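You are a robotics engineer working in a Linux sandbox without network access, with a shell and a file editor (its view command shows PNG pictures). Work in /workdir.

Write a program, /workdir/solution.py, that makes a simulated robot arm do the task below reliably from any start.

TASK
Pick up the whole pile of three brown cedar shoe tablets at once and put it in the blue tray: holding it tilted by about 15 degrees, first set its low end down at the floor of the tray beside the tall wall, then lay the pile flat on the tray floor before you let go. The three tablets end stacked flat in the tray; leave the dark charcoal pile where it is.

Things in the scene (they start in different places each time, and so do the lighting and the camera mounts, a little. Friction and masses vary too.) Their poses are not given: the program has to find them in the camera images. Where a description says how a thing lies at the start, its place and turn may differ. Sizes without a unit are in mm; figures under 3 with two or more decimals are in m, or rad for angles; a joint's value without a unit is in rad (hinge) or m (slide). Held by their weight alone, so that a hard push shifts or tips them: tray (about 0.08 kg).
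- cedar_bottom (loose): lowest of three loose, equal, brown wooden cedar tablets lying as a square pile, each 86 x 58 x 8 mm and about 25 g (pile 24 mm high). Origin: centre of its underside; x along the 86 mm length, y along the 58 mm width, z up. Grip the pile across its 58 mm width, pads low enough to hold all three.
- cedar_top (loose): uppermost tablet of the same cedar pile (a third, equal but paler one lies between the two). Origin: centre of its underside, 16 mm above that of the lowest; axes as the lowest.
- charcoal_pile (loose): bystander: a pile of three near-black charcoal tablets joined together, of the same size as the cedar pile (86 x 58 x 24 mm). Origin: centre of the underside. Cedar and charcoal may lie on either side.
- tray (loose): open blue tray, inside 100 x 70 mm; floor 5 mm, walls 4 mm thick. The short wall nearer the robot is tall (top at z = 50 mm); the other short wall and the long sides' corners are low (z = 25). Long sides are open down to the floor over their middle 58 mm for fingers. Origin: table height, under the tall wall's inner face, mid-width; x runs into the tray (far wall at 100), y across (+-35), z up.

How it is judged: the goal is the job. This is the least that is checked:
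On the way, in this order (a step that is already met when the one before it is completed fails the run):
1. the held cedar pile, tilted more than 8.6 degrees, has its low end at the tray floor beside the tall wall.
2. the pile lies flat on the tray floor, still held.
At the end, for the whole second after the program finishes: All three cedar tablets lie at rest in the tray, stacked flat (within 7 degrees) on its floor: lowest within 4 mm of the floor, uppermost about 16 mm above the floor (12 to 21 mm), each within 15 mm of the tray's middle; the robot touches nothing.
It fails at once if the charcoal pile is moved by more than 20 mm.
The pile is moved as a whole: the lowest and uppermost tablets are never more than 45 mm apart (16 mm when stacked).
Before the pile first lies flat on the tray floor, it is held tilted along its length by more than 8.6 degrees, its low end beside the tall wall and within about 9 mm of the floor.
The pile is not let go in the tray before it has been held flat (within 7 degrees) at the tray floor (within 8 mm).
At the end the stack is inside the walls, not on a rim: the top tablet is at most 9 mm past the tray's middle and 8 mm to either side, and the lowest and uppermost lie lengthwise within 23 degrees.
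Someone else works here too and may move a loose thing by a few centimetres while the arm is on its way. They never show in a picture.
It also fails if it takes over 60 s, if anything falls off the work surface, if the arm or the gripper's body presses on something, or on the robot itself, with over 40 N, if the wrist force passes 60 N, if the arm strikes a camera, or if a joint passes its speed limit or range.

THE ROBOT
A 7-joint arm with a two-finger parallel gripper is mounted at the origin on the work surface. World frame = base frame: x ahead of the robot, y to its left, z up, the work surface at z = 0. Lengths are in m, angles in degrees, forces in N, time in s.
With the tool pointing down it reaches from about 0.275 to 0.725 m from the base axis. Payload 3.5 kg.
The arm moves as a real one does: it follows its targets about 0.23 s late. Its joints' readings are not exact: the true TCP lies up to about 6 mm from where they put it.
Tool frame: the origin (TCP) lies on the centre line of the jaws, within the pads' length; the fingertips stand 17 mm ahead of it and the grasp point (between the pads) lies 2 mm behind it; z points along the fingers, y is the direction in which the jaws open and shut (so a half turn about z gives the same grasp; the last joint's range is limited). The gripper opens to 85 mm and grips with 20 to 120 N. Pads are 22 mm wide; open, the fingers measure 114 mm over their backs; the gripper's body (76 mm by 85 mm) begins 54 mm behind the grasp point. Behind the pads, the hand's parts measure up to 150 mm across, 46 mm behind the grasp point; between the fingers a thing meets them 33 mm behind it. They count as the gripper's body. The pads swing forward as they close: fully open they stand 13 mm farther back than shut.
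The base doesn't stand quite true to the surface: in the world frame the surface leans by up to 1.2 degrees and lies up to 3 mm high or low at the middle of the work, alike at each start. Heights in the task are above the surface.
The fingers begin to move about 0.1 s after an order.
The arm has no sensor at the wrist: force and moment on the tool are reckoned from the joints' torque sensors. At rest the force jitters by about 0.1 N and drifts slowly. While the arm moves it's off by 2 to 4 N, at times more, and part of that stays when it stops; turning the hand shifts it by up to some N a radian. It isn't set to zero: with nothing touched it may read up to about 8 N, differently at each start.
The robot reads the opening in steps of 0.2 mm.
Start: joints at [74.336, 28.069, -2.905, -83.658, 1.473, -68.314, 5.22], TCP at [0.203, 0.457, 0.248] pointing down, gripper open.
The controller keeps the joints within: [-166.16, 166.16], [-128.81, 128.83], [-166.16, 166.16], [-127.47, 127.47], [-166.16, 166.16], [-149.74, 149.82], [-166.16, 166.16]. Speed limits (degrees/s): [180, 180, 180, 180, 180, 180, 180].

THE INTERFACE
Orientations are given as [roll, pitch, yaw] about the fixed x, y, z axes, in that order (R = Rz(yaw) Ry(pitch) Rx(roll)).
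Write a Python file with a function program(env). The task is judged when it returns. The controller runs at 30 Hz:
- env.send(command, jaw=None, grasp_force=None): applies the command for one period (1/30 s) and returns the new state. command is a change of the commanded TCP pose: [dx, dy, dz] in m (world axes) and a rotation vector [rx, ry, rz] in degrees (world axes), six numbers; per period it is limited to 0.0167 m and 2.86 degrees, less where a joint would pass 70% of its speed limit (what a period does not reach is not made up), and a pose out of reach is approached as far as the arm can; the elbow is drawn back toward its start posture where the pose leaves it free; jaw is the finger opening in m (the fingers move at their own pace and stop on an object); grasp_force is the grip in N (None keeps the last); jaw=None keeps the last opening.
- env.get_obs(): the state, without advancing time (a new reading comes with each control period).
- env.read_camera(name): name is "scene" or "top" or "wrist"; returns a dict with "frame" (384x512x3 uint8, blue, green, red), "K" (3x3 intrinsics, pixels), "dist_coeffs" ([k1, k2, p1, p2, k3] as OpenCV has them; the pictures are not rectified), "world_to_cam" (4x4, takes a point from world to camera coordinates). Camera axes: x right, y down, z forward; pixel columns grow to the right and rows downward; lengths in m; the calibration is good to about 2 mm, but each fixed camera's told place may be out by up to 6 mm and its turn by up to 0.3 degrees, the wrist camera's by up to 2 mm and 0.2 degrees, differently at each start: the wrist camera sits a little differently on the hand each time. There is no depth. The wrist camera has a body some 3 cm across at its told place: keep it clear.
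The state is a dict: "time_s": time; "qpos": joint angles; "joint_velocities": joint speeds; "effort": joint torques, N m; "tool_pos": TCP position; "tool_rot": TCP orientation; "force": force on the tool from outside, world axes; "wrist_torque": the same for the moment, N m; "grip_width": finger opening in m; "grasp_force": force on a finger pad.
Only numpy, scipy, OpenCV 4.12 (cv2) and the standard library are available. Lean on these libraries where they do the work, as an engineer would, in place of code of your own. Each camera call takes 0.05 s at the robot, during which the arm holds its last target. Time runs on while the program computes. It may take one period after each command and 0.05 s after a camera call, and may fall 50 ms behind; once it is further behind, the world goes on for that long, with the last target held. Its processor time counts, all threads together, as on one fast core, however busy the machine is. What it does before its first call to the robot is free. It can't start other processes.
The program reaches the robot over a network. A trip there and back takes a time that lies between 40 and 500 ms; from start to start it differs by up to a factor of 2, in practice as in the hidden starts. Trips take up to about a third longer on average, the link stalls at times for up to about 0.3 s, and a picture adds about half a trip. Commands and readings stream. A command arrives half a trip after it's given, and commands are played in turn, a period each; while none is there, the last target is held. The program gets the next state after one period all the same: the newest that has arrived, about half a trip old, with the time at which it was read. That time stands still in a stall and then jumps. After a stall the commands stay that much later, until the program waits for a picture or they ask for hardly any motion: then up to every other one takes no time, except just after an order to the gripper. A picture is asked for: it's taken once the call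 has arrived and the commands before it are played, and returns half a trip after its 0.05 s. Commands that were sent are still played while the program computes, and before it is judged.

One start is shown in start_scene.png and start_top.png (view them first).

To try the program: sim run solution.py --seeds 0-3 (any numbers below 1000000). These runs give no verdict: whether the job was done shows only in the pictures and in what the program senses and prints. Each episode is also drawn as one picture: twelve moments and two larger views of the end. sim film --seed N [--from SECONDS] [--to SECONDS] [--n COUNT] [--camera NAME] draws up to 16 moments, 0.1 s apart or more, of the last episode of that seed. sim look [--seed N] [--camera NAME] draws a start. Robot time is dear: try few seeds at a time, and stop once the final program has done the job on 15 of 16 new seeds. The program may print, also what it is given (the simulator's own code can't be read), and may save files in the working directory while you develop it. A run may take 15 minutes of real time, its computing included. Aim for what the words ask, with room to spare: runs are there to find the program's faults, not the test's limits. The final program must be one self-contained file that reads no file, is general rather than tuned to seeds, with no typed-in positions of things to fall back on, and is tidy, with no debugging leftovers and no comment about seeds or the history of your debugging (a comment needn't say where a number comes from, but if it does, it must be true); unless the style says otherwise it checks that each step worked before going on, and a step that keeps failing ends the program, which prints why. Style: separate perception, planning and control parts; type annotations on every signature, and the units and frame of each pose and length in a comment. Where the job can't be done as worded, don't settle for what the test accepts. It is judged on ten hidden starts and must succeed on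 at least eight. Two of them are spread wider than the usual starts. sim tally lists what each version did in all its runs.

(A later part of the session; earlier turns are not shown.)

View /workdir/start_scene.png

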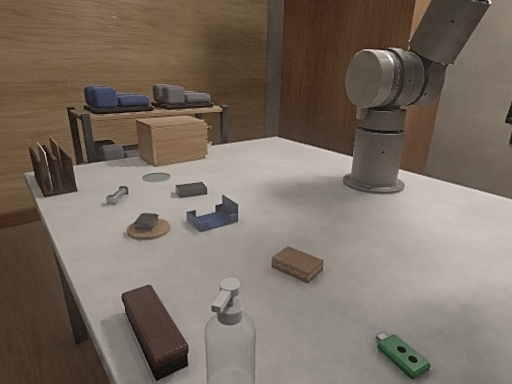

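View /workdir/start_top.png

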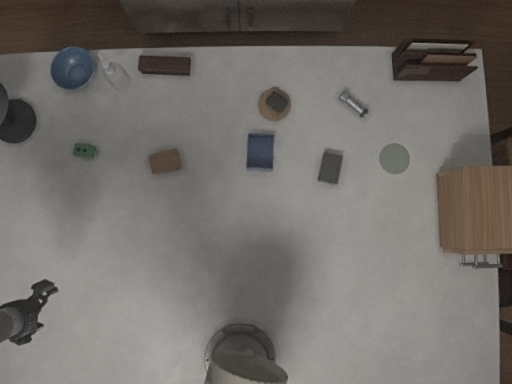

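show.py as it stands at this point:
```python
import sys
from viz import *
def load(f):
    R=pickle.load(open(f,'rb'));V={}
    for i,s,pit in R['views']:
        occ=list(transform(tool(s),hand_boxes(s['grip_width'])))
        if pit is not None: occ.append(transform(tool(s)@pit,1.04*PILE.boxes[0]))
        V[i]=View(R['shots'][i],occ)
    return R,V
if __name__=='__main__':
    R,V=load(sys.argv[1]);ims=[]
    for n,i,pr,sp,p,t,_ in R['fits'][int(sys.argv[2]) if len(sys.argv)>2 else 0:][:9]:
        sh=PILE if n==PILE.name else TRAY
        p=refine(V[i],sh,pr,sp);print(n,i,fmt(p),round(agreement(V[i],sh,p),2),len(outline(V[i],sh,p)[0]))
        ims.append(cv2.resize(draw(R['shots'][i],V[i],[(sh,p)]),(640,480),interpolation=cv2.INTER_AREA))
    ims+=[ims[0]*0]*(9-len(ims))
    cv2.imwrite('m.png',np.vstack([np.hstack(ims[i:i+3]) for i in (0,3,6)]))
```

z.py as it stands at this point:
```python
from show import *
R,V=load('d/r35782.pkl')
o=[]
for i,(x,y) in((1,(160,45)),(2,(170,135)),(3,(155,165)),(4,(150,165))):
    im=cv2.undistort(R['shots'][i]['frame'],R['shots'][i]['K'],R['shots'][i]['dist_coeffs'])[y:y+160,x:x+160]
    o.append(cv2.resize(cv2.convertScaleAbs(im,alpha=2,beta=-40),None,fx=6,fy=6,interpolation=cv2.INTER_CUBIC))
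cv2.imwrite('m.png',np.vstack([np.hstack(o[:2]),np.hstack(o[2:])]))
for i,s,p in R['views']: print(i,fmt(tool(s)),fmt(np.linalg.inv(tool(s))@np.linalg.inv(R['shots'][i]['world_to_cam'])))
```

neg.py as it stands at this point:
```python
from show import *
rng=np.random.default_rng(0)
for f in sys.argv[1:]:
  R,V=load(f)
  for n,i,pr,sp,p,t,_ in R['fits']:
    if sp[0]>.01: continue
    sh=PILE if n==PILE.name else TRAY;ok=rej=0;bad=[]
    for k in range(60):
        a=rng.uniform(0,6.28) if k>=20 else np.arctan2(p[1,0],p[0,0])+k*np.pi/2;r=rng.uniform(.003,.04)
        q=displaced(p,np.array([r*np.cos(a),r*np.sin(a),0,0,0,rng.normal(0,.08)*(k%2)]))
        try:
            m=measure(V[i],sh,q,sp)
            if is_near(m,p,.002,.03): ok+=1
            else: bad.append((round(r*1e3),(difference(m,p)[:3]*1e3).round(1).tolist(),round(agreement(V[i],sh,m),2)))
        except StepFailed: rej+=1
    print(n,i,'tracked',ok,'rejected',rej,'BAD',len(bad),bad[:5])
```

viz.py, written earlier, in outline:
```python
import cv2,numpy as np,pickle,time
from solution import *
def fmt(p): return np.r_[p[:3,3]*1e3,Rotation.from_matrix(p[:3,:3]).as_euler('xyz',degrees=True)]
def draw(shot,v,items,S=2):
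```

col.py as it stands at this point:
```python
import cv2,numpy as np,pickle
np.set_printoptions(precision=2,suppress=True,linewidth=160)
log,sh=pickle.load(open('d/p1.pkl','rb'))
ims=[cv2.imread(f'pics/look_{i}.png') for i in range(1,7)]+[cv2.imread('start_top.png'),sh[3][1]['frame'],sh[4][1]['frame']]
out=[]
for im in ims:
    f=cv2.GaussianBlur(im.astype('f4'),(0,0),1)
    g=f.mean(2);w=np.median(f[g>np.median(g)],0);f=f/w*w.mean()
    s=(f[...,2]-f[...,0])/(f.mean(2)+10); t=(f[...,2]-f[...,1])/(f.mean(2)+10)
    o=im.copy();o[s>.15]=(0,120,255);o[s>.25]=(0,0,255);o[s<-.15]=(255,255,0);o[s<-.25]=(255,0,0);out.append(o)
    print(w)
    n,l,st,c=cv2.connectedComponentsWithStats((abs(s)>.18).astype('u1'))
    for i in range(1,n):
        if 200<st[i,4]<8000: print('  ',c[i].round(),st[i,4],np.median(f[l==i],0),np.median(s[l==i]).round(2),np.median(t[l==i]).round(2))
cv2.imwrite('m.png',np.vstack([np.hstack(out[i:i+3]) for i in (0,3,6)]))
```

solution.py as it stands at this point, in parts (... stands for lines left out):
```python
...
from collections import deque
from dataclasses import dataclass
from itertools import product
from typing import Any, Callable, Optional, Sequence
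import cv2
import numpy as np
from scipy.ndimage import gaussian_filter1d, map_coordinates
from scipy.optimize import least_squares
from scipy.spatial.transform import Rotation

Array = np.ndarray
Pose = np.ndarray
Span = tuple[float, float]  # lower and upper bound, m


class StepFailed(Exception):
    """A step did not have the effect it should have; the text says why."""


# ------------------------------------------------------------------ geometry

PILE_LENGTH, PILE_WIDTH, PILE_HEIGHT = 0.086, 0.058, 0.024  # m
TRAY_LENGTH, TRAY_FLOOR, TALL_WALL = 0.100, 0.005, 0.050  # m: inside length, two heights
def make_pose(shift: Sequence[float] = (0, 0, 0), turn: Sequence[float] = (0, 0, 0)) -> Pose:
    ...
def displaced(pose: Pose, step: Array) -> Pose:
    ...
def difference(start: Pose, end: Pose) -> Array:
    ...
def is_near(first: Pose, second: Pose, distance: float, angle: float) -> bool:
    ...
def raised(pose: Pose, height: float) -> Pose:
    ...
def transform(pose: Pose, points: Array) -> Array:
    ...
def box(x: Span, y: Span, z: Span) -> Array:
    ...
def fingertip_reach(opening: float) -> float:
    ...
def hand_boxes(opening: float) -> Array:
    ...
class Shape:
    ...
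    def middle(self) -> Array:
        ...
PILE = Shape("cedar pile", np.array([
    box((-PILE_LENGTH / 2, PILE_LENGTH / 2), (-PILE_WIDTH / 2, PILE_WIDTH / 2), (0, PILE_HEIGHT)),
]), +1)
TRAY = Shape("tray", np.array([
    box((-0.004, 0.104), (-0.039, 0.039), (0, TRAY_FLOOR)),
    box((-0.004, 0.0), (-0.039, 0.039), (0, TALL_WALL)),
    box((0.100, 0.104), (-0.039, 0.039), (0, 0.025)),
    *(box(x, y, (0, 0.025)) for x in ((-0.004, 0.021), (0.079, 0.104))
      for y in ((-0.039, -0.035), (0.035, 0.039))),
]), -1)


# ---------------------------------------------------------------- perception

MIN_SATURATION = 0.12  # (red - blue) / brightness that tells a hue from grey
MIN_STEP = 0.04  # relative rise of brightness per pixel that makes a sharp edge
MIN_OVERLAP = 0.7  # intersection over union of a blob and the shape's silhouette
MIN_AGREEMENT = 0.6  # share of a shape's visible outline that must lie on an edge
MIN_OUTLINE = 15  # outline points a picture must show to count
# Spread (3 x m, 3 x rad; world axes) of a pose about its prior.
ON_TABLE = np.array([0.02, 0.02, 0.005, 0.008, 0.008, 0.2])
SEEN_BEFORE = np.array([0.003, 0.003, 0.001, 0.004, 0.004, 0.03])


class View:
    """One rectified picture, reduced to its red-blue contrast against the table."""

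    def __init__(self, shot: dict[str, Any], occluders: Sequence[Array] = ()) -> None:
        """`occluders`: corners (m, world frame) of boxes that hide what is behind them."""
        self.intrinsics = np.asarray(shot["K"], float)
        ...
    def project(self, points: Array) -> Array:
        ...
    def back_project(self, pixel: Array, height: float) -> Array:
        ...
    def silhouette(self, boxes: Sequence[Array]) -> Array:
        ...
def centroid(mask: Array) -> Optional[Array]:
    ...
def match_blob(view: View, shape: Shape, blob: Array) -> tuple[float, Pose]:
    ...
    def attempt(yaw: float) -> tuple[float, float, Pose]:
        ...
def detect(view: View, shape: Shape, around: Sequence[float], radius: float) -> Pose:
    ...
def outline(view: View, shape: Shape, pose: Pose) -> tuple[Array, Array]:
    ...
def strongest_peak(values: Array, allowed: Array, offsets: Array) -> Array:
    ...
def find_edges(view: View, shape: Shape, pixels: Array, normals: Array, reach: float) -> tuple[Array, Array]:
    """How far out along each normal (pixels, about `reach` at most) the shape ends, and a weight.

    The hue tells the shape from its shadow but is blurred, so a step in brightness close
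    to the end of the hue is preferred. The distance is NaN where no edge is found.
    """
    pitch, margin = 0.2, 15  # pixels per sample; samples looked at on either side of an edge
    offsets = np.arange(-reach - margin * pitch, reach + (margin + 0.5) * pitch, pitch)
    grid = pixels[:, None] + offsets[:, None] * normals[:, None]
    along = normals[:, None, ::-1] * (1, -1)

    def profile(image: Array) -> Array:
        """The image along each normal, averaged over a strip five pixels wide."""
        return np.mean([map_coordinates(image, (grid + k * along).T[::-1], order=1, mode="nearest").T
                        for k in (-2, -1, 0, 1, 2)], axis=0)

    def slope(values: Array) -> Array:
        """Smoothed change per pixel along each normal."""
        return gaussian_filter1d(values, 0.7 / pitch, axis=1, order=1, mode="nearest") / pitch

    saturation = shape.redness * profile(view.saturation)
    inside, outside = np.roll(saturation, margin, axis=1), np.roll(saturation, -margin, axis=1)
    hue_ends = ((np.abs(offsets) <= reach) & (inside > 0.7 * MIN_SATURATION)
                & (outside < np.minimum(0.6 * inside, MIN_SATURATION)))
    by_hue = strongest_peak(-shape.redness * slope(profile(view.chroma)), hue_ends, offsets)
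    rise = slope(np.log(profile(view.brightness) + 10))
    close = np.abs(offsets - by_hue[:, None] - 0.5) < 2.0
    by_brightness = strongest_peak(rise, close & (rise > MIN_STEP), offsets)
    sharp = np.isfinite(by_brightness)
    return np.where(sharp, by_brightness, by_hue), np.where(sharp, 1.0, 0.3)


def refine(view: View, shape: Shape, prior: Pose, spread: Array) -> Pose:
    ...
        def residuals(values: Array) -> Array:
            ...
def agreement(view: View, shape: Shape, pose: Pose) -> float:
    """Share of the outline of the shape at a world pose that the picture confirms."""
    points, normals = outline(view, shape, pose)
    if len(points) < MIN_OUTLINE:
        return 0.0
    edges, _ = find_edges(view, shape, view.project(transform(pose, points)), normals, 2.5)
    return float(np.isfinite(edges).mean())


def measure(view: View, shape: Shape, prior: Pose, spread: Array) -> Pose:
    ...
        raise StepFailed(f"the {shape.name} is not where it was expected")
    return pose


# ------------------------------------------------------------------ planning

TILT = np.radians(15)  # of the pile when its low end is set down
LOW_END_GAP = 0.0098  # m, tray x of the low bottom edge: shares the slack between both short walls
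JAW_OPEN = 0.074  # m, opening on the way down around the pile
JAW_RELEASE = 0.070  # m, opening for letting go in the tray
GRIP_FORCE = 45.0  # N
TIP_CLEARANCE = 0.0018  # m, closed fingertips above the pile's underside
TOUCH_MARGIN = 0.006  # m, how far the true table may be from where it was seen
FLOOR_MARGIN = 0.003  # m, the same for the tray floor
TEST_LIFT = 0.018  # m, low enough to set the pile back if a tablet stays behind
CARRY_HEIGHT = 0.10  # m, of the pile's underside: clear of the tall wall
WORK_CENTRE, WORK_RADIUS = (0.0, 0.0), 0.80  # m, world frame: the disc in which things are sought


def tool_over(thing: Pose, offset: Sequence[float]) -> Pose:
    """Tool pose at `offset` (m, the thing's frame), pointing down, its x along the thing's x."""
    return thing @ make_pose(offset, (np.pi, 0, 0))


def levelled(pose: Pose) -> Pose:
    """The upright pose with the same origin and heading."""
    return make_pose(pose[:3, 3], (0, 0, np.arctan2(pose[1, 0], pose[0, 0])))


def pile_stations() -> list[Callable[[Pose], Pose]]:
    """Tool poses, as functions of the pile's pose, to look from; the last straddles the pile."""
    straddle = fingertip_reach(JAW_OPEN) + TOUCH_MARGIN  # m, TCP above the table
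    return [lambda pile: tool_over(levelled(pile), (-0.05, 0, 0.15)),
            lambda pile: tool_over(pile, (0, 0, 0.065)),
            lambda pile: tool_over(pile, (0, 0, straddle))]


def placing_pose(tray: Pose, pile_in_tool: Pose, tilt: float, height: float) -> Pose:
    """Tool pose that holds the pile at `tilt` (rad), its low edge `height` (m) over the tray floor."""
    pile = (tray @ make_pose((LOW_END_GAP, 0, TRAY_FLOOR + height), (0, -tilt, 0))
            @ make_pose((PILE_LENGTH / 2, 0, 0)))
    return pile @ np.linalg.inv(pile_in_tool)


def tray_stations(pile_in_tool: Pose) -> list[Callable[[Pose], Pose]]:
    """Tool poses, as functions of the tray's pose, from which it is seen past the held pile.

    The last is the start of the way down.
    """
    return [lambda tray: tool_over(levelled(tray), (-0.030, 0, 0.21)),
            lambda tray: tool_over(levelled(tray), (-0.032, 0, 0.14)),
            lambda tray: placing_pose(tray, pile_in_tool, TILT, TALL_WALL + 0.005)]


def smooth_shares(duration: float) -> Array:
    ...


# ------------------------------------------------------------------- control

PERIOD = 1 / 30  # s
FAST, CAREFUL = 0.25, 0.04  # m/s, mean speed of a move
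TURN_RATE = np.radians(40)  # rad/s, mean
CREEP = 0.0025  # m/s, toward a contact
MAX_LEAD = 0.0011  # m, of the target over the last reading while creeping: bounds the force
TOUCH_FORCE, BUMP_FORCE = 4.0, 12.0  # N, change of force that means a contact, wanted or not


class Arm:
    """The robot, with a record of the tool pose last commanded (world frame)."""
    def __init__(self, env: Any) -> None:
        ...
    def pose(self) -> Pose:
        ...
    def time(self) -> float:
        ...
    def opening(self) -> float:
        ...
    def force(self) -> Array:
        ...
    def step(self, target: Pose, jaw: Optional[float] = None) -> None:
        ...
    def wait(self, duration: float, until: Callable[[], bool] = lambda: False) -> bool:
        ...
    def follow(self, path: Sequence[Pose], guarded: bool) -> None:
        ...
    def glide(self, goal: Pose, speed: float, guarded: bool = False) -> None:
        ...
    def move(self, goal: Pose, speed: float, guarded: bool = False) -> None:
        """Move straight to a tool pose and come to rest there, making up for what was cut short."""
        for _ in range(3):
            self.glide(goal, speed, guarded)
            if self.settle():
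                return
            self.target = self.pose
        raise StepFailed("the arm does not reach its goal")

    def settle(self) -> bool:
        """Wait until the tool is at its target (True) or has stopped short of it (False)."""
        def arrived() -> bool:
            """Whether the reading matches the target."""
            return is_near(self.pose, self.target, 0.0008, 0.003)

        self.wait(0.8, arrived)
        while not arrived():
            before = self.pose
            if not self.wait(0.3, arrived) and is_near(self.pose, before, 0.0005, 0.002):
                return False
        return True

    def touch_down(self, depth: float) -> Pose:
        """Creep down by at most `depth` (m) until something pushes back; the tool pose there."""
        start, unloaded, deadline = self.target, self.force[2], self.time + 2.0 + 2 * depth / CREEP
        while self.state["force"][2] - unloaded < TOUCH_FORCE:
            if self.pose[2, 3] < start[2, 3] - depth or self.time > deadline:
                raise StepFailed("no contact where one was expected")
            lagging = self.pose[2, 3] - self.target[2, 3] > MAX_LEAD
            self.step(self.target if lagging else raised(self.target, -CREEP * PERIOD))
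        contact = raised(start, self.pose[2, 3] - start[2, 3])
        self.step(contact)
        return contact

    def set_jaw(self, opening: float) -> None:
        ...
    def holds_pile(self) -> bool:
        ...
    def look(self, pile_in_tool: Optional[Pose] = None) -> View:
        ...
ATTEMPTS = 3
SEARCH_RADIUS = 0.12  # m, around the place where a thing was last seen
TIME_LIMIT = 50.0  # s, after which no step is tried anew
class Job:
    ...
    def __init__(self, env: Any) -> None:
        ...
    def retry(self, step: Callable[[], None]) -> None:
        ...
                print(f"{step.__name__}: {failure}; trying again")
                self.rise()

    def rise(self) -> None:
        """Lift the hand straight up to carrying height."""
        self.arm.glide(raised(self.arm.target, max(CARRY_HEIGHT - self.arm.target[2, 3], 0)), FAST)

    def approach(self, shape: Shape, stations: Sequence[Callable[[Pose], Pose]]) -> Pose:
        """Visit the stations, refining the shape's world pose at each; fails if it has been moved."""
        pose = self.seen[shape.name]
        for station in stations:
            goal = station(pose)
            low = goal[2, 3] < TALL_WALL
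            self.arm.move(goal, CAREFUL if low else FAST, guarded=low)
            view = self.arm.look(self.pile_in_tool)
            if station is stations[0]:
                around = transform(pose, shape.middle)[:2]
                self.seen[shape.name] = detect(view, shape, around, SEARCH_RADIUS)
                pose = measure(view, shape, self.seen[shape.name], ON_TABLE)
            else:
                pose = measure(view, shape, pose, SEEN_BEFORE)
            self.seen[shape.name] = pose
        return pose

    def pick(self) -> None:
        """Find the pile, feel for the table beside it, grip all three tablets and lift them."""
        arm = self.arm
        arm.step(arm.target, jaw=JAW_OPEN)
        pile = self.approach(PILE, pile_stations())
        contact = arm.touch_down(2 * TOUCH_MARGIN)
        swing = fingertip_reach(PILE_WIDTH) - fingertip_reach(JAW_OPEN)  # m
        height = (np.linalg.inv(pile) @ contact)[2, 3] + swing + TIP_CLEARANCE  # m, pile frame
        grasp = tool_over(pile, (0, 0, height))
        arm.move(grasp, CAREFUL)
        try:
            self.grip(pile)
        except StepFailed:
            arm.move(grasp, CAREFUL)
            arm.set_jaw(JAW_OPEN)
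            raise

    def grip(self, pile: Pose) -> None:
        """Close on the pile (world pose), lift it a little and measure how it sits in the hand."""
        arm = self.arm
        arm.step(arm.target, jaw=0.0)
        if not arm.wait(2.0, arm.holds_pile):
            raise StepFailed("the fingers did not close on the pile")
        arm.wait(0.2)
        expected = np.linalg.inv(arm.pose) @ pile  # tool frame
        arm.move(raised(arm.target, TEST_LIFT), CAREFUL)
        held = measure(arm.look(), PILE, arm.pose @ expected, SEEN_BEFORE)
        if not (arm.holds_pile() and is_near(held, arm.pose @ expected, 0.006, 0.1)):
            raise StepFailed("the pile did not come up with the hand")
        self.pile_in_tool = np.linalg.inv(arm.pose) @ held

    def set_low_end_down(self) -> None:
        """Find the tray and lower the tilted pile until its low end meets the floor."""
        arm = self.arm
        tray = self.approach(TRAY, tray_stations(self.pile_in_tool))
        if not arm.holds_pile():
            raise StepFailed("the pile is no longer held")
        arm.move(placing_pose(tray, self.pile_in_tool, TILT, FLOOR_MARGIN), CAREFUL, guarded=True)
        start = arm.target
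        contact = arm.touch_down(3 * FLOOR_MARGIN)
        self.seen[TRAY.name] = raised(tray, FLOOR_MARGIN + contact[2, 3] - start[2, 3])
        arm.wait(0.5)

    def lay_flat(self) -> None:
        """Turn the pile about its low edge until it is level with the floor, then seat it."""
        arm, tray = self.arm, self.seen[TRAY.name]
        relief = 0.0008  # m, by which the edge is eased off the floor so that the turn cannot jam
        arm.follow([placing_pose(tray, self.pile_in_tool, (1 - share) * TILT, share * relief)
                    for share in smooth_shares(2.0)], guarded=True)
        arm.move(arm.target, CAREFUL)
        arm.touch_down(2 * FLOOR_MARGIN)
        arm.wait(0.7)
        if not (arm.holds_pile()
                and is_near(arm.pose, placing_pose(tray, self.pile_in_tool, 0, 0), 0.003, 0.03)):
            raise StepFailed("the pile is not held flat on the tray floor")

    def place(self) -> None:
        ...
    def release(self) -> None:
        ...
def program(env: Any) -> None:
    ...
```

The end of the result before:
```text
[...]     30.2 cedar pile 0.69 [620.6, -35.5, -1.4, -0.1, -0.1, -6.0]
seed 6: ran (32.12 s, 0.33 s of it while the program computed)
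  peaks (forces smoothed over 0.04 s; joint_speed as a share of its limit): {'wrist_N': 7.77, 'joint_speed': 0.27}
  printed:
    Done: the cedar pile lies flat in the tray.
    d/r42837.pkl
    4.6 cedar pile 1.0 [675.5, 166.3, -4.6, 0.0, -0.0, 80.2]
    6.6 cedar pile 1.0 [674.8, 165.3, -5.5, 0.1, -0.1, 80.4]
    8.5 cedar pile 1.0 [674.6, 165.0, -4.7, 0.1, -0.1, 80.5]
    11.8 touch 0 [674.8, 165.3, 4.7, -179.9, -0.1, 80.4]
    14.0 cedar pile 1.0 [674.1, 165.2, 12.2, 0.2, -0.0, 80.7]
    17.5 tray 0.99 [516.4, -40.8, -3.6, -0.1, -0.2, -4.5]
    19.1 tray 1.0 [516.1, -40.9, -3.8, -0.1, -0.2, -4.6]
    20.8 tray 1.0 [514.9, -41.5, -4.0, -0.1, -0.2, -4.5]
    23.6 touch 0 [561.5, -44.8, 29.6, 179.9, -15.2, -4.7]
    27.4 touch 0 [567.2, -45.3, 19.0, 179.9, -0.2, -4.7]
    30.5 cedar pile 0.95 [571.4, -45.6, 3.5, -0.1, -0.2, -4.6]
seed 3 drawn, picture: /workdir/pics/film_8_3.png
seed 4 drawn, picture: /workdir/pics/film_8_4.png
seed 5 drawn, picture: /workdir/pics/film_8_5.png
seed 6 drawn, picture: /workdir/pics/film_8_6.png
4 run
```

```bash
cd /workdir; cat > z.py <<'E'
from show import *
o=[]
for a in sys.argv[1:]:
    f,k=a.split(':');R,V=load(f'd/r{f}.pkl');n,i,pr,sp,p,t,_=R['fits'][int(k)];sh=PILE if n==PILE.name else TRAY
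    p=refine(V[i],sh,pr,sp);print(a,fmt(p),agreement(V[i],sh,p))
    c=V[i].project(transform(p,outline(V[i],sh,p)[0])).mean(0).astype(int);x,y=np.clip(c-90,0,(512-180,384-180))
    o.append(np.vstack([draw(R['shots'][i],V[i],[(sh,p)],3)[y*3:y*3+540,x*3:x*3+540],cv2.cvtColor(cv2.resize(np.clip(100+sh.redness*V[i].saturation*400,0,255).astype('u1')[y:y+180,x:x+180],None,fx=3,fy=3),cv2.COLOR_GRAY2BGR)]))
cv2.imwrite('m.png',np.hstack(o))
E
python3 z.py 48306:1 48306:2 48306:3 55789:7
```

View /workdir/m.png

```text
48306:1 [ 589.26 -177.48   -5.45    0.02   -0.09  -89.25] 0.8467153284671532
48306:2 [ 590.4  -177.67   -4.02    0.04   -0.09  -89.73] 0.8947368421052632
48306:3 [ 589.5  -176.64   12.64    0.01   -0.06  -88.  ] 0.9692307692307692
55789:7 [620.58 -35.49  -1.42  -0.1   -0.1   -6.02] 0.6904761904761905
```

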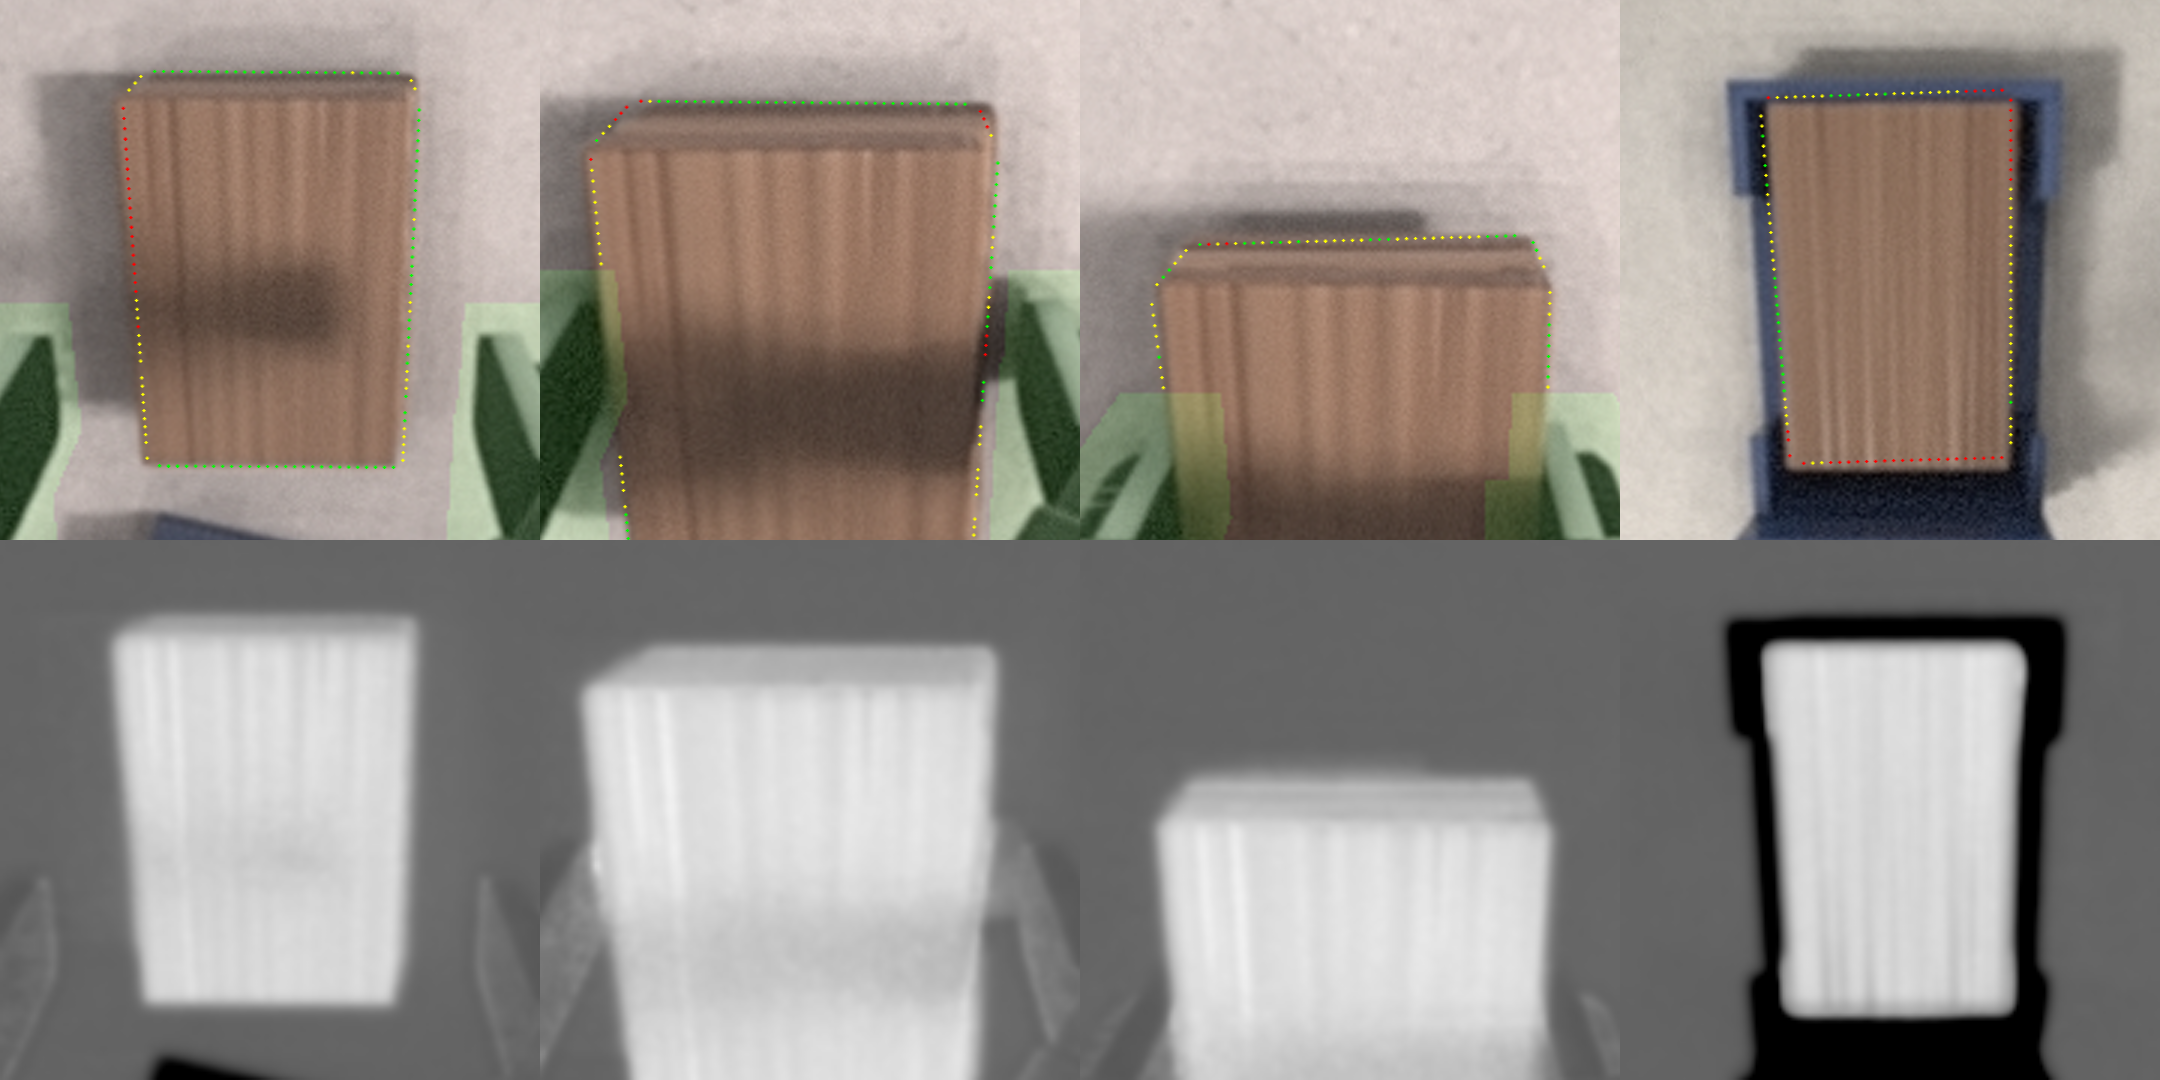

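```bash
cd /workdir; python3 - <<'E'
s=open('solution.py').read()
def rep(a,b):
    global s
    assert s.count(a)==1,(s.count(a),a); s=s.replace(a,b)
rep('''    rise = slope(np.log(profile(view.brightness) + 10))
    close = np.abs(offsets - by_hue[:, None] - 0.5) < 2.0
    by_brightness = strongest_peak(rise, close & (rise > MIN_STEP), offsets)
''','''    step = np.abs(slope(np.log(profile(view.brightness) + 10)))
    close = np.abs(offsets - by_hue[:, None] - 0.5) < 1.6
    by_brightness = strongest_peak(step, close & (step > MIN_STEP), offsets)
''')
rep("relative rise of","relative change of")
rep('''    """Share of the outline of the shape at a world pose that the picture confirms."""''',
'''    """Share of the shape's outline at a world pose that the picture confirms.

    Counted for the picture's two axes apart, so that one long edge cannot hide a shift along it.
    """''')
rep("    return float(np.isfinite(edges).mean())","    return float((np.isfinite(edges) @ normals**2 / ((normals**2).sum(axis=0) + 0.5)).min())")
rep("SEEN_BEFORE = np.array([0.003, 0.003, 0.001, 0.004, 0.004, 0.03])\n","SEEN_BEFORE = np.array([0.003, 0.003, 0.001, 0.004, 0.004, 0.03])\nIN_HAND = np.array([0.002, 0.002, 0.0005, 0.003, 0.003, 0.002])\n")
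rep("arm.pose @ expected, SEEN_BEFORE)","arm.pose @ expected, IN_HAND)")
rep("The last is the start of the way down.","The last is a little short of where the way down starts.")
rep("lambda tray: placing_pose(tray, pile_in_tool, TILT, TALL_WALL + 0.005)]","lambda tray: placing_pose(tray @ make_pose((-0.012, 0, 0)), pile_in_tool, TILT, ENTRY_HEIGHT)]")
rep("CARRY_HEIGHT = 0.10  # m, of the pile's underside: clear of the tall wall","CARRY_HEIGHT = 0.10  # m, world z of the TCP at which a held pile is well clear of the tall wall\nENTRY_HEIGHT = TALL_WALL + 0.005  # m, of the pile's low edge over the tray floor before the way down")
rep("        arm.move(placing_pose(tray, self.pile_in_tool, TILT, FLOOR_MARGIN)","        arm.glide(placing_pose(tray, self.pile_in_tool, TILT, ENTRY_HEIGHT), CAREFUL)\n        arm.move(placing_pose(tray, self.pile_in_tool, TILT, FLOOR_MARGIN)")
rep('''                return
            self.target = self.pose
        raise''','''                return
        raise''')
rep('''        """Wait until the tool is at its target (True) or has stopped short of it (False)."""''','''        """Wait until the tool is at its target (True), or adopt the pose where it stops short (False)."""''')
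rep('''0.0005, 0.002):
                return False''','''0.0005, 0.002):
                self.target = self.pose
                return False''')
a=s.index('    def approach');b=s.index('    def pick')
s=s[:a]+'''    def approach(self, shape: Shape, stations: Sequence[Station]) -> Pose:
        """Find the shape anew from the first station, then refine its world pose from the others.

        Fails if it is moved on the way.
        """
        arm, name = self.arm, shape.name
        arm.glide(stations[0](self.seen[name]), FAST)
        arm.settle()
        view = arm.look(self.pile_in_tool)
        self.seen[name] = detect(view, shape, transform(self.seen[name], shape.middle)[:2], SEARCH_RADIUS)
        self.seen[name] = measure(view, shape, self.seen[name], ON_TABLE)
        for station in stations[1:]:
            goal = station(self.seen[name])
            low = goal[2, 3] < TALL_WALL
            arm.move(goal, CAREFUL if low else FAST, guarded=low)
            self.seen[name] = measure(arm.look(self.pile_in_tool), shape, self.seen[name], SEEN_BEFORE)
        return self.seen[name]

'''+s[b:]
s=s.replace("list[Callable[[Pose], Pose]]","list[Station]")
rep("Span = tuple[float, float]  # lower and upper bound, m\n","Span = tuple[float, float]  # lower and upper bound, m\nStation = Callable[[Pose], Pose]  # from a thing's pose to a tool pose to look at it from\n")
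open('solution.py','w').write(s)
E
cat > ev.py <<'E'
from show import *
for f in sys.argv[1:]:
    R,V=load(f);print(f);S={i:(s,p) for i,s,p in R['views']}
    for k,(n,i,pr,sp,p,t,_) in enumerate(R['fits']):
        sh=PILE if n==PILE.name else TRAY
        if k==3: sp=IN_HAND
        q=refine(V[i],sh,pr,sp);print('  ',n[:4],i,fmt(q),round(agreement(V[i],sh,q),2), fmt(np.linalg.inv(tool(S[i][0]))@q)[:3] if k in(2,3) else '',S[i][0]['qpos'].round() if k in (0,6) else '')
        if n==TRAY.name: T=q
    T2=refine(V[i],TRAY,T,SEEN_BEFORE);print('   final tray',fmt(T2),round(agreement(V[i],TRAY,T2),2),'pile in tray',fmt(np.linalg.inv(T2)@q))
E
python3 ev.py d/r*.pkl; python3 neg.py d/r35782.pkl d/r48306.pkl; for s in $(seq 100 123); do sim look --seed $s --camera top; done | tail -1
```

```text
d/r35782.pkl
   ceda 1 [ 583.8  -272.43   -2.83   -0.03   -0.06  -29.36] 0.99  [-17.  47.  -4. -68.   3. -65.   7.]
   ceda 2 [ 583.1  -271.7    -3.49   -0.11    0.08  -29.31] 0.99  
   ceda 3 [ 582.73 -271.33   -4.22   -0.13    0.07  -29.44] 0.99 [-0.48 -0.15 14.37] 
   ceda 4 [ 582.36 -270.98   13.15   -0.11    0.11  -29.42] 0.96 [-0.38 -0.04 17.7 ] 
   tray 5 [542.87  28.73  -5.54  -0.03   0.16 -14.39] 0.99  
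   tray 6 [542.46  28.65  -4.28  -0.09   0.1  -14.4 ] 0.99  
   tray 7 [542.37  28.84  -4.7   -0.09   0.13 -14.38] 0.95  [ 16.  44.  -8. -94.  -1. -29.  26.]
   ceda 8 [594.52  16.24   2.8   -0.07   0.07 -14.6 ] 0.99  
   final tray [542.48  28.94  -4.23  -0.06   0.06 -14.52] 0.99 pile in tray [53.56  0.74  7.08 -0.    0.01 -0.09]
d/r42837.pkl
   ceda 1 [675.53 166.3   -4.59   0.     0.    80.2 ] 0.99  [ 10.  53.  11. -53.  -9. -75. -62.]
   ceda 2 [674.78 165.33  -5.47   0.08  -0.06  80.37] 0.99  
   ceda 3 [674.62 165.01  -4.71   0.12  -0.05  80.46] 0.99 [-0.08  0.25 16.4 ] 
   ceda 4 [673.94 165.21  12.34   0.19  -0.04  80.49] 0.98 [ 0.39  0.14 16.19] 
   tray 5 [516.37 -40.75  -3.67  -0.08  -0.22  -4.51] 0.98  
   tray 6 [516.07 -40.93  -3.81  -0.12  -0.23  -4.64] 0.99  
   tray 7 [514.94 -41.48  -4.03  -0.13  -0.22  -4.49] 0.94  [  8.  42.  -9. -97.  10. -26.  -1.]
   ceda 8 [570.89 -45.46   5.41  -0.12  -0.13  -4.94] 0.99  
   final tray [515.73 -40.88  -2.72  -0.15  -0.39  -4.72] 0.96 pile in tray [55.4  -0.05  7.75  0.03  0.26 -0.23]
d/r48306.pkl
   ceda 1 [ 589.34 -177.58   -3.25    0.09   -0.19  -89.17] 0.99  [ -3.  47.  -7. -69.   5. -64.  77.]
   ceda 2 [ 589.21 -177.49   -5.43    0.02   -0.1   -89.15] 0.69  
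   ceda 3 [ 590.39 -177.72   -3.83    0.04   -0.11  -89.63] 0.88 [ 0.29 -1.18 15.07] 
   ceda 4 [ 590.51 -177.54   12.92   -0.03   -0.05  -89.73] 0.96 [-0.04 -0.35 17.82] 
   tray 5 [530.81 -36.47  -5.09   0.04  -0.11 -14.79] 0.99  
   tray 6 [530.29 -37.08  -5.66   0.04  -0.09 -14.61] 0.99  
   tray 7 [530.3  -37.73  -5.59   0.04  -0.11 -14.5 ] 0.95  [  7.  42.  -6. -97.  -2. -26.  21.]
   ceda 8 [584.52 -49.92   2.44   0.03  -0.17 -16.21] 0.98  
   final tray [530.23 -37.08  -5.18   0.05  -0.18 -14.67] 0.86 pile in tray [55.8   1.33  7.44 -0.03  0.01 -1.54]
d/r55789.pkl
   ceda 1 [590.39 218.35  -4.95   0.02  -0.09 -50.86] 0.99  [ 32.  48.  -4. -66.   3. -66.  75.]
   ceda 2 [589.82 218.44  -5.44  -0.01  -0.04 -50.72] 0.99  
   ceda 3 [589.53 218.7   -6.01  -0.04  -0.07 -50.67] 0.97 [-0.36  0.04 17.32] 
   ceda 4 [589.14 218.61  10.71  -0.07  -0.09 -50.69] 0.95 [-0.02  0.19 19.37] 
   tray 5 [564.08 -28.49  -4.8   -0.01  -0.09  -7.78] 0.98  
   tray 6 [563.72 -28.65  -4.62  -0.1   -0.11  -7.82] 0.97  
   tray 7 [563.27 -28.67  -5.04  -0.09  -0.07  -7.74] 0.95  [  6.  44.  -4. -91.  -1. -30.  12.]
   ceda 8 [618.23 -35.85   1.39  -0.1   -0.08  -7.58] 0.99  
   final tray [563.18 -28.43  -5.38  -0.08  -0.11  -7.84] 0.99 pile in tray [55.56  0.14  6.67 -0.02  0.03  0.26]
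d/r89931.pkl
   ceda 1 [ 512.79 -203.28   -4.14   -0.02    0.03  -90.94] 0.99  [ -4.  42. -12. -81.   9. -58.  71.]
   ceda 2 [ 511.79 -203.77   -2.08   -0.03    0.04  -90.98] 0.99  
   ceda 3 [ 511.47 -203.42   -1.87   -0.     -0.03  -91.15] 0.99 [-0.38  0.04 16.47] 
   ceda 4 [ 511.23 -203.77   15.7    -0.04   -0.04  -91.16] 0.98 [ 0.13 -0.05 16.57] 
   tray 5 [493.4  -35.68  -3.2    0.     0.03   2.45] 0.99  
   tray 6 [493.08 -36.06  -2.13   0.     0.07   2.46] 0.99  
   tray 7 [492.56 -36.62  -2.08   0.01   0.08   2.45] 0.94  [   4.   37.   -3. -104.    4.  -24.   -4.]
   ceda 8 [547.04 -33.86   5.32   0.01   0.06   2.82] 0.96  
   final tray [493.05 -36.18  -2.27   0.07   0.07   2.52] 0.99 pile in tray [54.03 -0.05  7.65 -0.05 -0.01  0.29]
cedar pile 2 tracked 10 rejected 50 BAD 0 []
cedar pile 3 tracked 7 rejected 53 BAD 0 []
cedar pile 4 tracked 4 rejected 56 BAD 0 []
tray 6 tracked 10 rejected 50 BAD 0 []
tray 7 tracked 2 rejected 58 BAD 0 []
cedar pile 8 tracked 0 rejected 49 BAD 11 [(8, [0.4, -0.3, -2.6], 0.99), (4, [0.4, -0.2, -2.6], 0.99), (5, [0.4, -0.2, -2.6], 0.99), (3, [0.4, -0.3, -2.6], 0.99), (4, [0.4, -0.3, -2.6], 0.99)]
cedar pile 2 tracked 5 rejected 55 BAD 0 []
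cedar pile 3 tracked 7 rejected 53 BAD 0 []
cedar pile 4 tracked 3 rejected 53 BAD 4 [(8, [-1.0, 0.8, 0.5], 0.68), (3, [-1.0, 0.7, 0.6], 0.69), (5, [-1.1, 0.7, 0.6], 0.66), (4, [-1.1, 0.7, 0.5], 0.66)]
tray 6 tracked 9 rejected 51 BAD 0 []
tray 7 tracked 4 rejected 56 BAD 0 []
cedar pile 8 tracked 0 rejected 44 BAD 16 [(4, [0.7, 0.6, -1.9], 0.98), (3, [0.7, 0.6, -1.9], 0.98), (7, [0.8, 0.6, -1.9], 0.98), (5, [0.7, 0.6, -1.9], 0.98), (5, [0.7, 0.6, -1.8], 0.98)]
picture: /workdir/pics/look_32.png
```

```bash
cd /workdir; python3 - <<'E'
s=open('solution.py').read()
def rep(a,b):
    global s
    assert s.count(a)==1,(s.count(a),a); s=s.replace(a,b)
rep('''    step = np.abs(slope(np.log(profile(view.brightness) + 10)))
''','''    brightness = profile(view.brightness)
    step = np.abs(slope(brightness))
''')
rep("(step > MIN_STEP)","(step > MIN_STEP * (brightness + 10))")
rep("normals, 2.5)","normals, 3.5)")
rep('''LOW_END_GAP = 0.0098  # m, tray x of the low bottom edge: shares the slack between both short walls
''','''TILTED_GAP = 0.0098  # m, tray x of the pile's low edge at full tilt: its top corner clears the tall wall
FLAT_GAP = (TRAY_LENGTH - PILE_LENGTH) / 2  # m, the same when it lies flat in the middle
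''')
rep("    pile = (tray @ make_pose((LOW_END_GAP,","    gap = FLAT_GAP + (TILTED_GAP - FLAT_GAP) * tilt / TILT  # m\n    pile = (tray @ make_pose((gap,")
rep("CREEP = 0.0025  # m/s, toward a contact","CREEP, GENTLE = 0.0025, 0.0015  # m/s, toward a contact of the fingertips and of the pile")
rep('''def touch_down(self, depth: float) -> Pose:
        """Creep down by at most `depth` (m) until something pushes back; the tool pose there."""''','''def touch_down(self, depth: float, speed: float) -> Pose:
        """Creep down at `speed` (m/s), by `depth` (m) at most, to a contact; the tool pose there."""''')
rep("2 * depth / CREEP","2 * depth / speed");rep("-CREEP * PERIOD","-speed * PERIOD")
rep("touch_down(2 * TOUCH_MARGIN)","touch_down(2 * TOUCH_MARGIN, CREEP)")
rep("touch_down(3 * FLOOR_MARGIN)","touch_down(3 * FLOOR_MARGIN, GENTLE)")
rep("touch_down(2 * FLOOR_MARGIN)","touch_down(2 * FLOOR_MARGIN, GENTLE)")
open('solution.py','w').write(s)
E
python3 ev.py d/r*.pkl; python3 neg.py d/r48306.pkl d/r55789.pkl | cut -c1-220
cat > top.py <<'E'
from viz import *
import solution,glob
c=pickle.load(open('d/p1.pkl','rb'))[1][0][1];mb=solution.match_blob;L=[]
def m(*a):
    r=mb(*a);L.append(round(r[0],2));return r
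solution.match_blob=m;ims=[]
for i in range(9,33):
    f=cv2.imread(f'pics/look_{i}.png');v=View(dict(c,frame=f));o=[]
    for s in(PILE,TRAY):
        L.clear();p=detect(v,s,(0,0),.8);o.append((fmt(p)[[0,1,5]].round().tolist(),sorted(L)[::-1]))
        cv2.circle(f,tuple(v.project(transform(p,s.middle)).astype(int).tolist()),3,(0,255,0),-1)
    print(i,*o);ims.append(f[40:250,60:440])
cv2.imwrite('m.png',np.vstack([np.hstack(ims[i:i+4]) for i in range(0,24,4)]))
E
python3 top.py
```

View /workdir/m.png

```text
d/r35782.pkl
   ceda 1 [ 583.98 -272.51   -1.96   -0.04   -0.04  -29.28] 0.99  [-17.  47.  -4. -68.   3. -65.   7.]
   ceda 2 [ 583.23 -271.72   -3.18   -0.11    0.08  -29.33] 0.99  
   ceda 3 [ 582.85 -271.37   -4.03   -0.12    0.07  -29.47] 0.99 [-0.36 -0.17 14.17] 
   ceda 4 [ 582.45 -271.04   13.25   -0.11    0.1   -29.43] 0.98 [-0.27 -0.03 17.59] 
   tray 5 [542.85  28.92  -4.09  -0.06   0.16 -14.45] 0.99  
   tray 6 [542.5   28.71  -3.6   -0.09   0.06 -14.42] 0.99  
   tray 7 [542.48  28.84  -4.42  -0.09   0.11 -14.36] 0.95  [ 16.  44.  -8. -94.  -1. -29.  26.]
   ceda 8 [594.48  16.41   1.34  -0.08   0.07 -14.69] 0.99  
   final tray [542.51  28.89  -3.54  -0.09   0.02 -14.5 ] 0.99 pile in tray [53.43  0.92  4.89  0.01  0.05 -0.18]
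d/r42837.pkl
   ceda 1 [675.54 166.35  -3.98   0.01  -0.01  80.19] 0.99  [ 10.  53.  11. -53.  -9. -75. -62.]
   ceda 2 [674.8  165.43  -5.12   0.08  -0.06  80.39] 0.99  
   ceda 3 [674.63 165.13  -4.54   0.13  -0.05  80.44] 0.99 [ 0.03  0.25 16.23] 
   ceda 4 [673.97 165.28  12.47   0.19  -0.05  80.49] 0.98 [ 0.46  0.15 16.06] 
   tray 5 [516.27 -40.69  -2.13  -0.1   -0.14  -4.58] 0.99  
   tray 6 [515.99 -41.    -2.76  -0.08  -0.26  -4.59] 0.99  
   tray 7 [515.09 -41.4   -3.72  -0.13  -0.25  -4.53] 0.94  [  8.  42.  -9. -97.  10. -26.  -1.]
   ceda 8 [571.12 -45.47   4.35  -0.13  -0.13  -4.93] 0.99  
   final tray [515.74 -40.93  -2.    -0.13  -0.4   -4.69] 0.98 pile in tray [55.61 -0.01  5.97  0.    0.27 -0.24]
d/r48306.pkl
   ceda 1 [ 589.27 -177.6    -3.04    0.08   -0.17  -89.15] 0.99  [ -3.  47.  -7. -69.   5. -64.  77.]
   ceda 2 [ 589.24 -177.66   -5.08    0.02   -0.1   -89.16] 0.99  
   ceda 3 [ 590.41 -177.78   -4.06    0.04   -0.09  -89.84] 0.89 [ 0.35 -1.2  15.3 ] 
   ceda 4 [ 590.46 -177.58   12.94   -0.02   -0.06  -89.72] 0.98 [ 0.  -0.3 17.8] 
   tray 5 [530.68 -36.42  -4.05   0.05  -0.05 -14.81] 0.99  
   tray 6 [530.22 -37.02  -4.94   0.02  -0.12 -14.66] 0.99  
   tray 7 [530.42 -37.65  -5.36   0.04  -0.13 -14.57] 0.95  [  7.  42.  -6. -97.  -2. -26.  21.]
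   ceda 8 [584.7  -49.93   1.85   0.02  -0.18 -16.06] 0.99  
   final tray [530.23 -37.08  -4.64   0.04  -0.19 -14.69] 0.87 pile in tray [55.97  1.38  6.3  -0.02  0.01 -1.37]
d/r55789.pkl
   ceda 1 [590.47 218.2   -4.06   0.01  -0.08 -50.83] 0.99  [ 32.  48.  -4. -66.   3. -66.  75.]
   ceda 2 [589.89 218.34  -5.14  -0.01  -0.06 -50.72] 0.99  
   ceda 3 [589.58 218.58  -5.73  -0.03  -0.07 -50.73] 0.97 [-0.23  0.09 17.03] 
   ceda 4 [589.22 218.51  11.22  -0.09  -0.03 -50.69] 0.98 [ 0.11  0.19 18.86] 
   tray 5 [563.98 -28.42  -3.55  -0.02  -0.05  -7.82] 0.99  
   tray 6 [563.69 -28.54  -4.12  -0.1   -0.13  -7.89] 0.99  
   tray 7 [563.36 -28.57  -4.76  -0.09  -0.1   -7.78] 0.95  [  6.  44.  -4. -91.  -1. -30.  12.]
   ceda 8 [618.43 -35.77   0.16  -0.1   -0.08  -7.63] 0.99  
   final tray [563.18 -28.41  -4.79  -0.06  -0.13  -7.83] 0.99 pile in tray [55.74  0.23  4.83 -0.04  0.05  0.2 ]
d/r89931.pkl
   ceda 1 [ 512.83 -203.27   -3.84   -0.02    0.03  -90.93] 0.99  [ -4.  42. -12. -81.   9. -58.  71.]
   ceda 2 [ 511.79 -203.83   -1.9    -0.04    0.04  -90.96] 0.99  
   ceda 3 [ 511.44 -203.53   -1.63   -0.     -0.03  -91.11] 0.99 [-0.27  0.07 16.23] 
   ceda 4 [ 511.29 -203.87   15.85   -0.04   -0.05  -91.17] 0.98 [ 0.24 -0.11 16.41] 
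   tray 5 [493.49 -35.57  -2.54   0.03   0.06   2.43] 0.99  
   tray 6 [493.18 -35.95  -1.91   0.01   0.05   2.43] 0.99  
   tray 7 [492.71 -36.54  -1.92   0.02   0.06   2.44] 0.94  [   4.   37.   -3. -104.    4.  -24.   -4.]
   ceda 8 [546.97 -33.7    3.79   0.01   0.07   2.87] 0.97  
   final tray [493.16 -36.17  -1.86   0.05   0.06   2.53] 0.99 pile in tray [53.87  0.1   5.71 -0.05  0.    0.33]
cedar pile 2 tracked 12 rejected 48 BAD 0 []
cedar pile 3 tracked 6 rejected 54 BAD 0 []
cedar pile 4 tracked 5 rejected 55 BAD 0 []
tray 6 tracked 10 rejected 50 BAD 0 []
tray 7 tracked 2 rejected 57 BAD 1 [(9, [-1.0, -4.7, -0.4], 0.86)]
cedar pile 8 tracked 11 rejected 48 BAD 1 [(9, [0.6, 0.6, -1.8], 0.97)]
cedar pile 2 tracked 5 rejected 55 BAD 0 []
cedar pile 3 tracked 12 rejected 48 BAD 0 []
cedar pile 4 tracked 8 rejected 52 BAD 0 []
tray 6 tracked 8 rejected 52 BAD 0 []
tray 7 tracked 3 rejected 55 BAD 2 [(7, [-0.7, -1.9, -0.0], 0.95), (9, [0.8, 2.9, -0.0], 0.94)]
cedar pile 8 tracked 0 rejected 43 BAD 17 [(4, [2.2, 0.3, -1.7], 0.99), (3, [2.2, 0.3, -1.7], 0.99), (7, [2.2, 0.3, -1.7], 0.99), (5, [2.2, 0.3, -1.7], 0.99), (9, [2.2, 0.3, -1.7], 0.99)]
9 ([603.0, 300.0, 48.0], [np.float64(0.9)]) ([473.0, 79.0, -11.0], [np.float64(0.88)])
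10 ([521.0, -254.0, 2.0], [np.float64(0.93)]) ([472.0, -116.0, 2.0], [np.float64(0.94)])
11 ([600.0, -139.0, 12.0], [np.float64(0.94), np.float64(0.63)]) ([472.0, 110.0, -9.0], [np.float64(0.93)])
12 ([720.0, 118.0, -58.0], [np.float64(0.95), np.float64(0.55)]) ([451.0, 100.0, 13.0], [np.float64(0.95)])
13 ([648.0, 274.0, 113.0], [np.float64(0.93), np.float64(0.61), np.float64(0.3)]) ([593.0, -65.0, -16.0], [np.float64(0.93)])
14 ([635.0, -294.0, -22.0], [np.float64(0.93)]) ([594.0, -8.0, -4.0], [np.float64(0.94)])
15 ([526.0, 305.0, -9.0], [np.float64(0.94), np.float64(0.57), np.float64(0.33)]) ([470.0, 57.0, -3.0], [np.float64(0.93)])
16 ([443.0, -109.0, -84.0], [np.float64(0.93)]) ([638.0, 10.0, 7.0], [np.float64(0.92)])
17 ([577.0, -218.0, -52.0], [np.float64(0.93)]) ([433.0, -17.0, -9.0], [np.float64(0.96)])
18 ([448.0, 296.0, 110.0], [np.float64(0.95), np.float64(0.57), np.float64(0.54)]) ([460.0, 112.0, -8.0], [np.float64(0.95)])
19 ([604.0, 318.0, -8.0], [np.float64(0.95), np.float64(0.56)]) ([519.0, 44.0, -2.0], [np.float64(0.96)])
20 ([637.0, 217.0, 36.0], [np.float64(0.92), np.float64(0.6)]) ([429.0, 17.0, 6.0], [np.float64(0.96)])
21 ([482.0, 311.0, 120.0], [np.float64(0.92), np.float64(0.51)]) ([506.0, 52.0, -18.0], [np.float64(0.94)])
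22 ([443.0, -176.0, -36.0], [np.float64(0.95), np.float64(0.52)]) ([508.0, -37.0, -1.0], [np.float64(0.92)])
23 ([520.0, 203.0, 13.0], [np.float64(0.93)]) ([558.0, 58.0, 6.0], [np.float64(0.95)])
24 ([414.0, -361.0, -41.0], [np.float64(0.93)]) ([674.0, 132.0, 11.0], [np.float64(0.92)])
25 ([465.0, -368.0, -33.0], [np.float64(0.91), np.float64(0.69)]) ([541.0, -5.0, 15.0], [np.float64(0.95)])
26 ([390.0, -144.0, 53.0], [np.float64(0.94), np.float64(0.53)]) ([520.0, -126.0, -5.0], [np.float64(0.96)])
27 ([509.0, -137.0, 44.0], [np.float64(0.9), np.float64(0.49)]) ([646.0, -40.0, -10.0], [np.float64(0.96)])
28 ([471.0, 106.0, 72.0], [np.float64(0.91)]) ([644.0, -9.0, -13.0], [np.float64(0.96)])
29 ([660.0, 302.0, 103.0], [np.float64(0.95), np.float64(0.57), np.float64(0.42)]) ([520.0, -77.0, 4.0], [np.float64(0.96)])
30 ([434.0, -220.0, 29.0], [np.float64(0.94), np.float64(0.59)]) ([436.0, -52.0, 2.0], [np.float64(0.94)])
31 ([507.0, 273.0, -50.0], [np.float64(0.87)]) ([638.0, -50.0, -8.0], [np.float64(0.87)])
32 ([541.0, -190.0, -36.0], [np.float64(0.93)]) ([620.0, -18.0, -10.0], [np.float64(0.92)])
```

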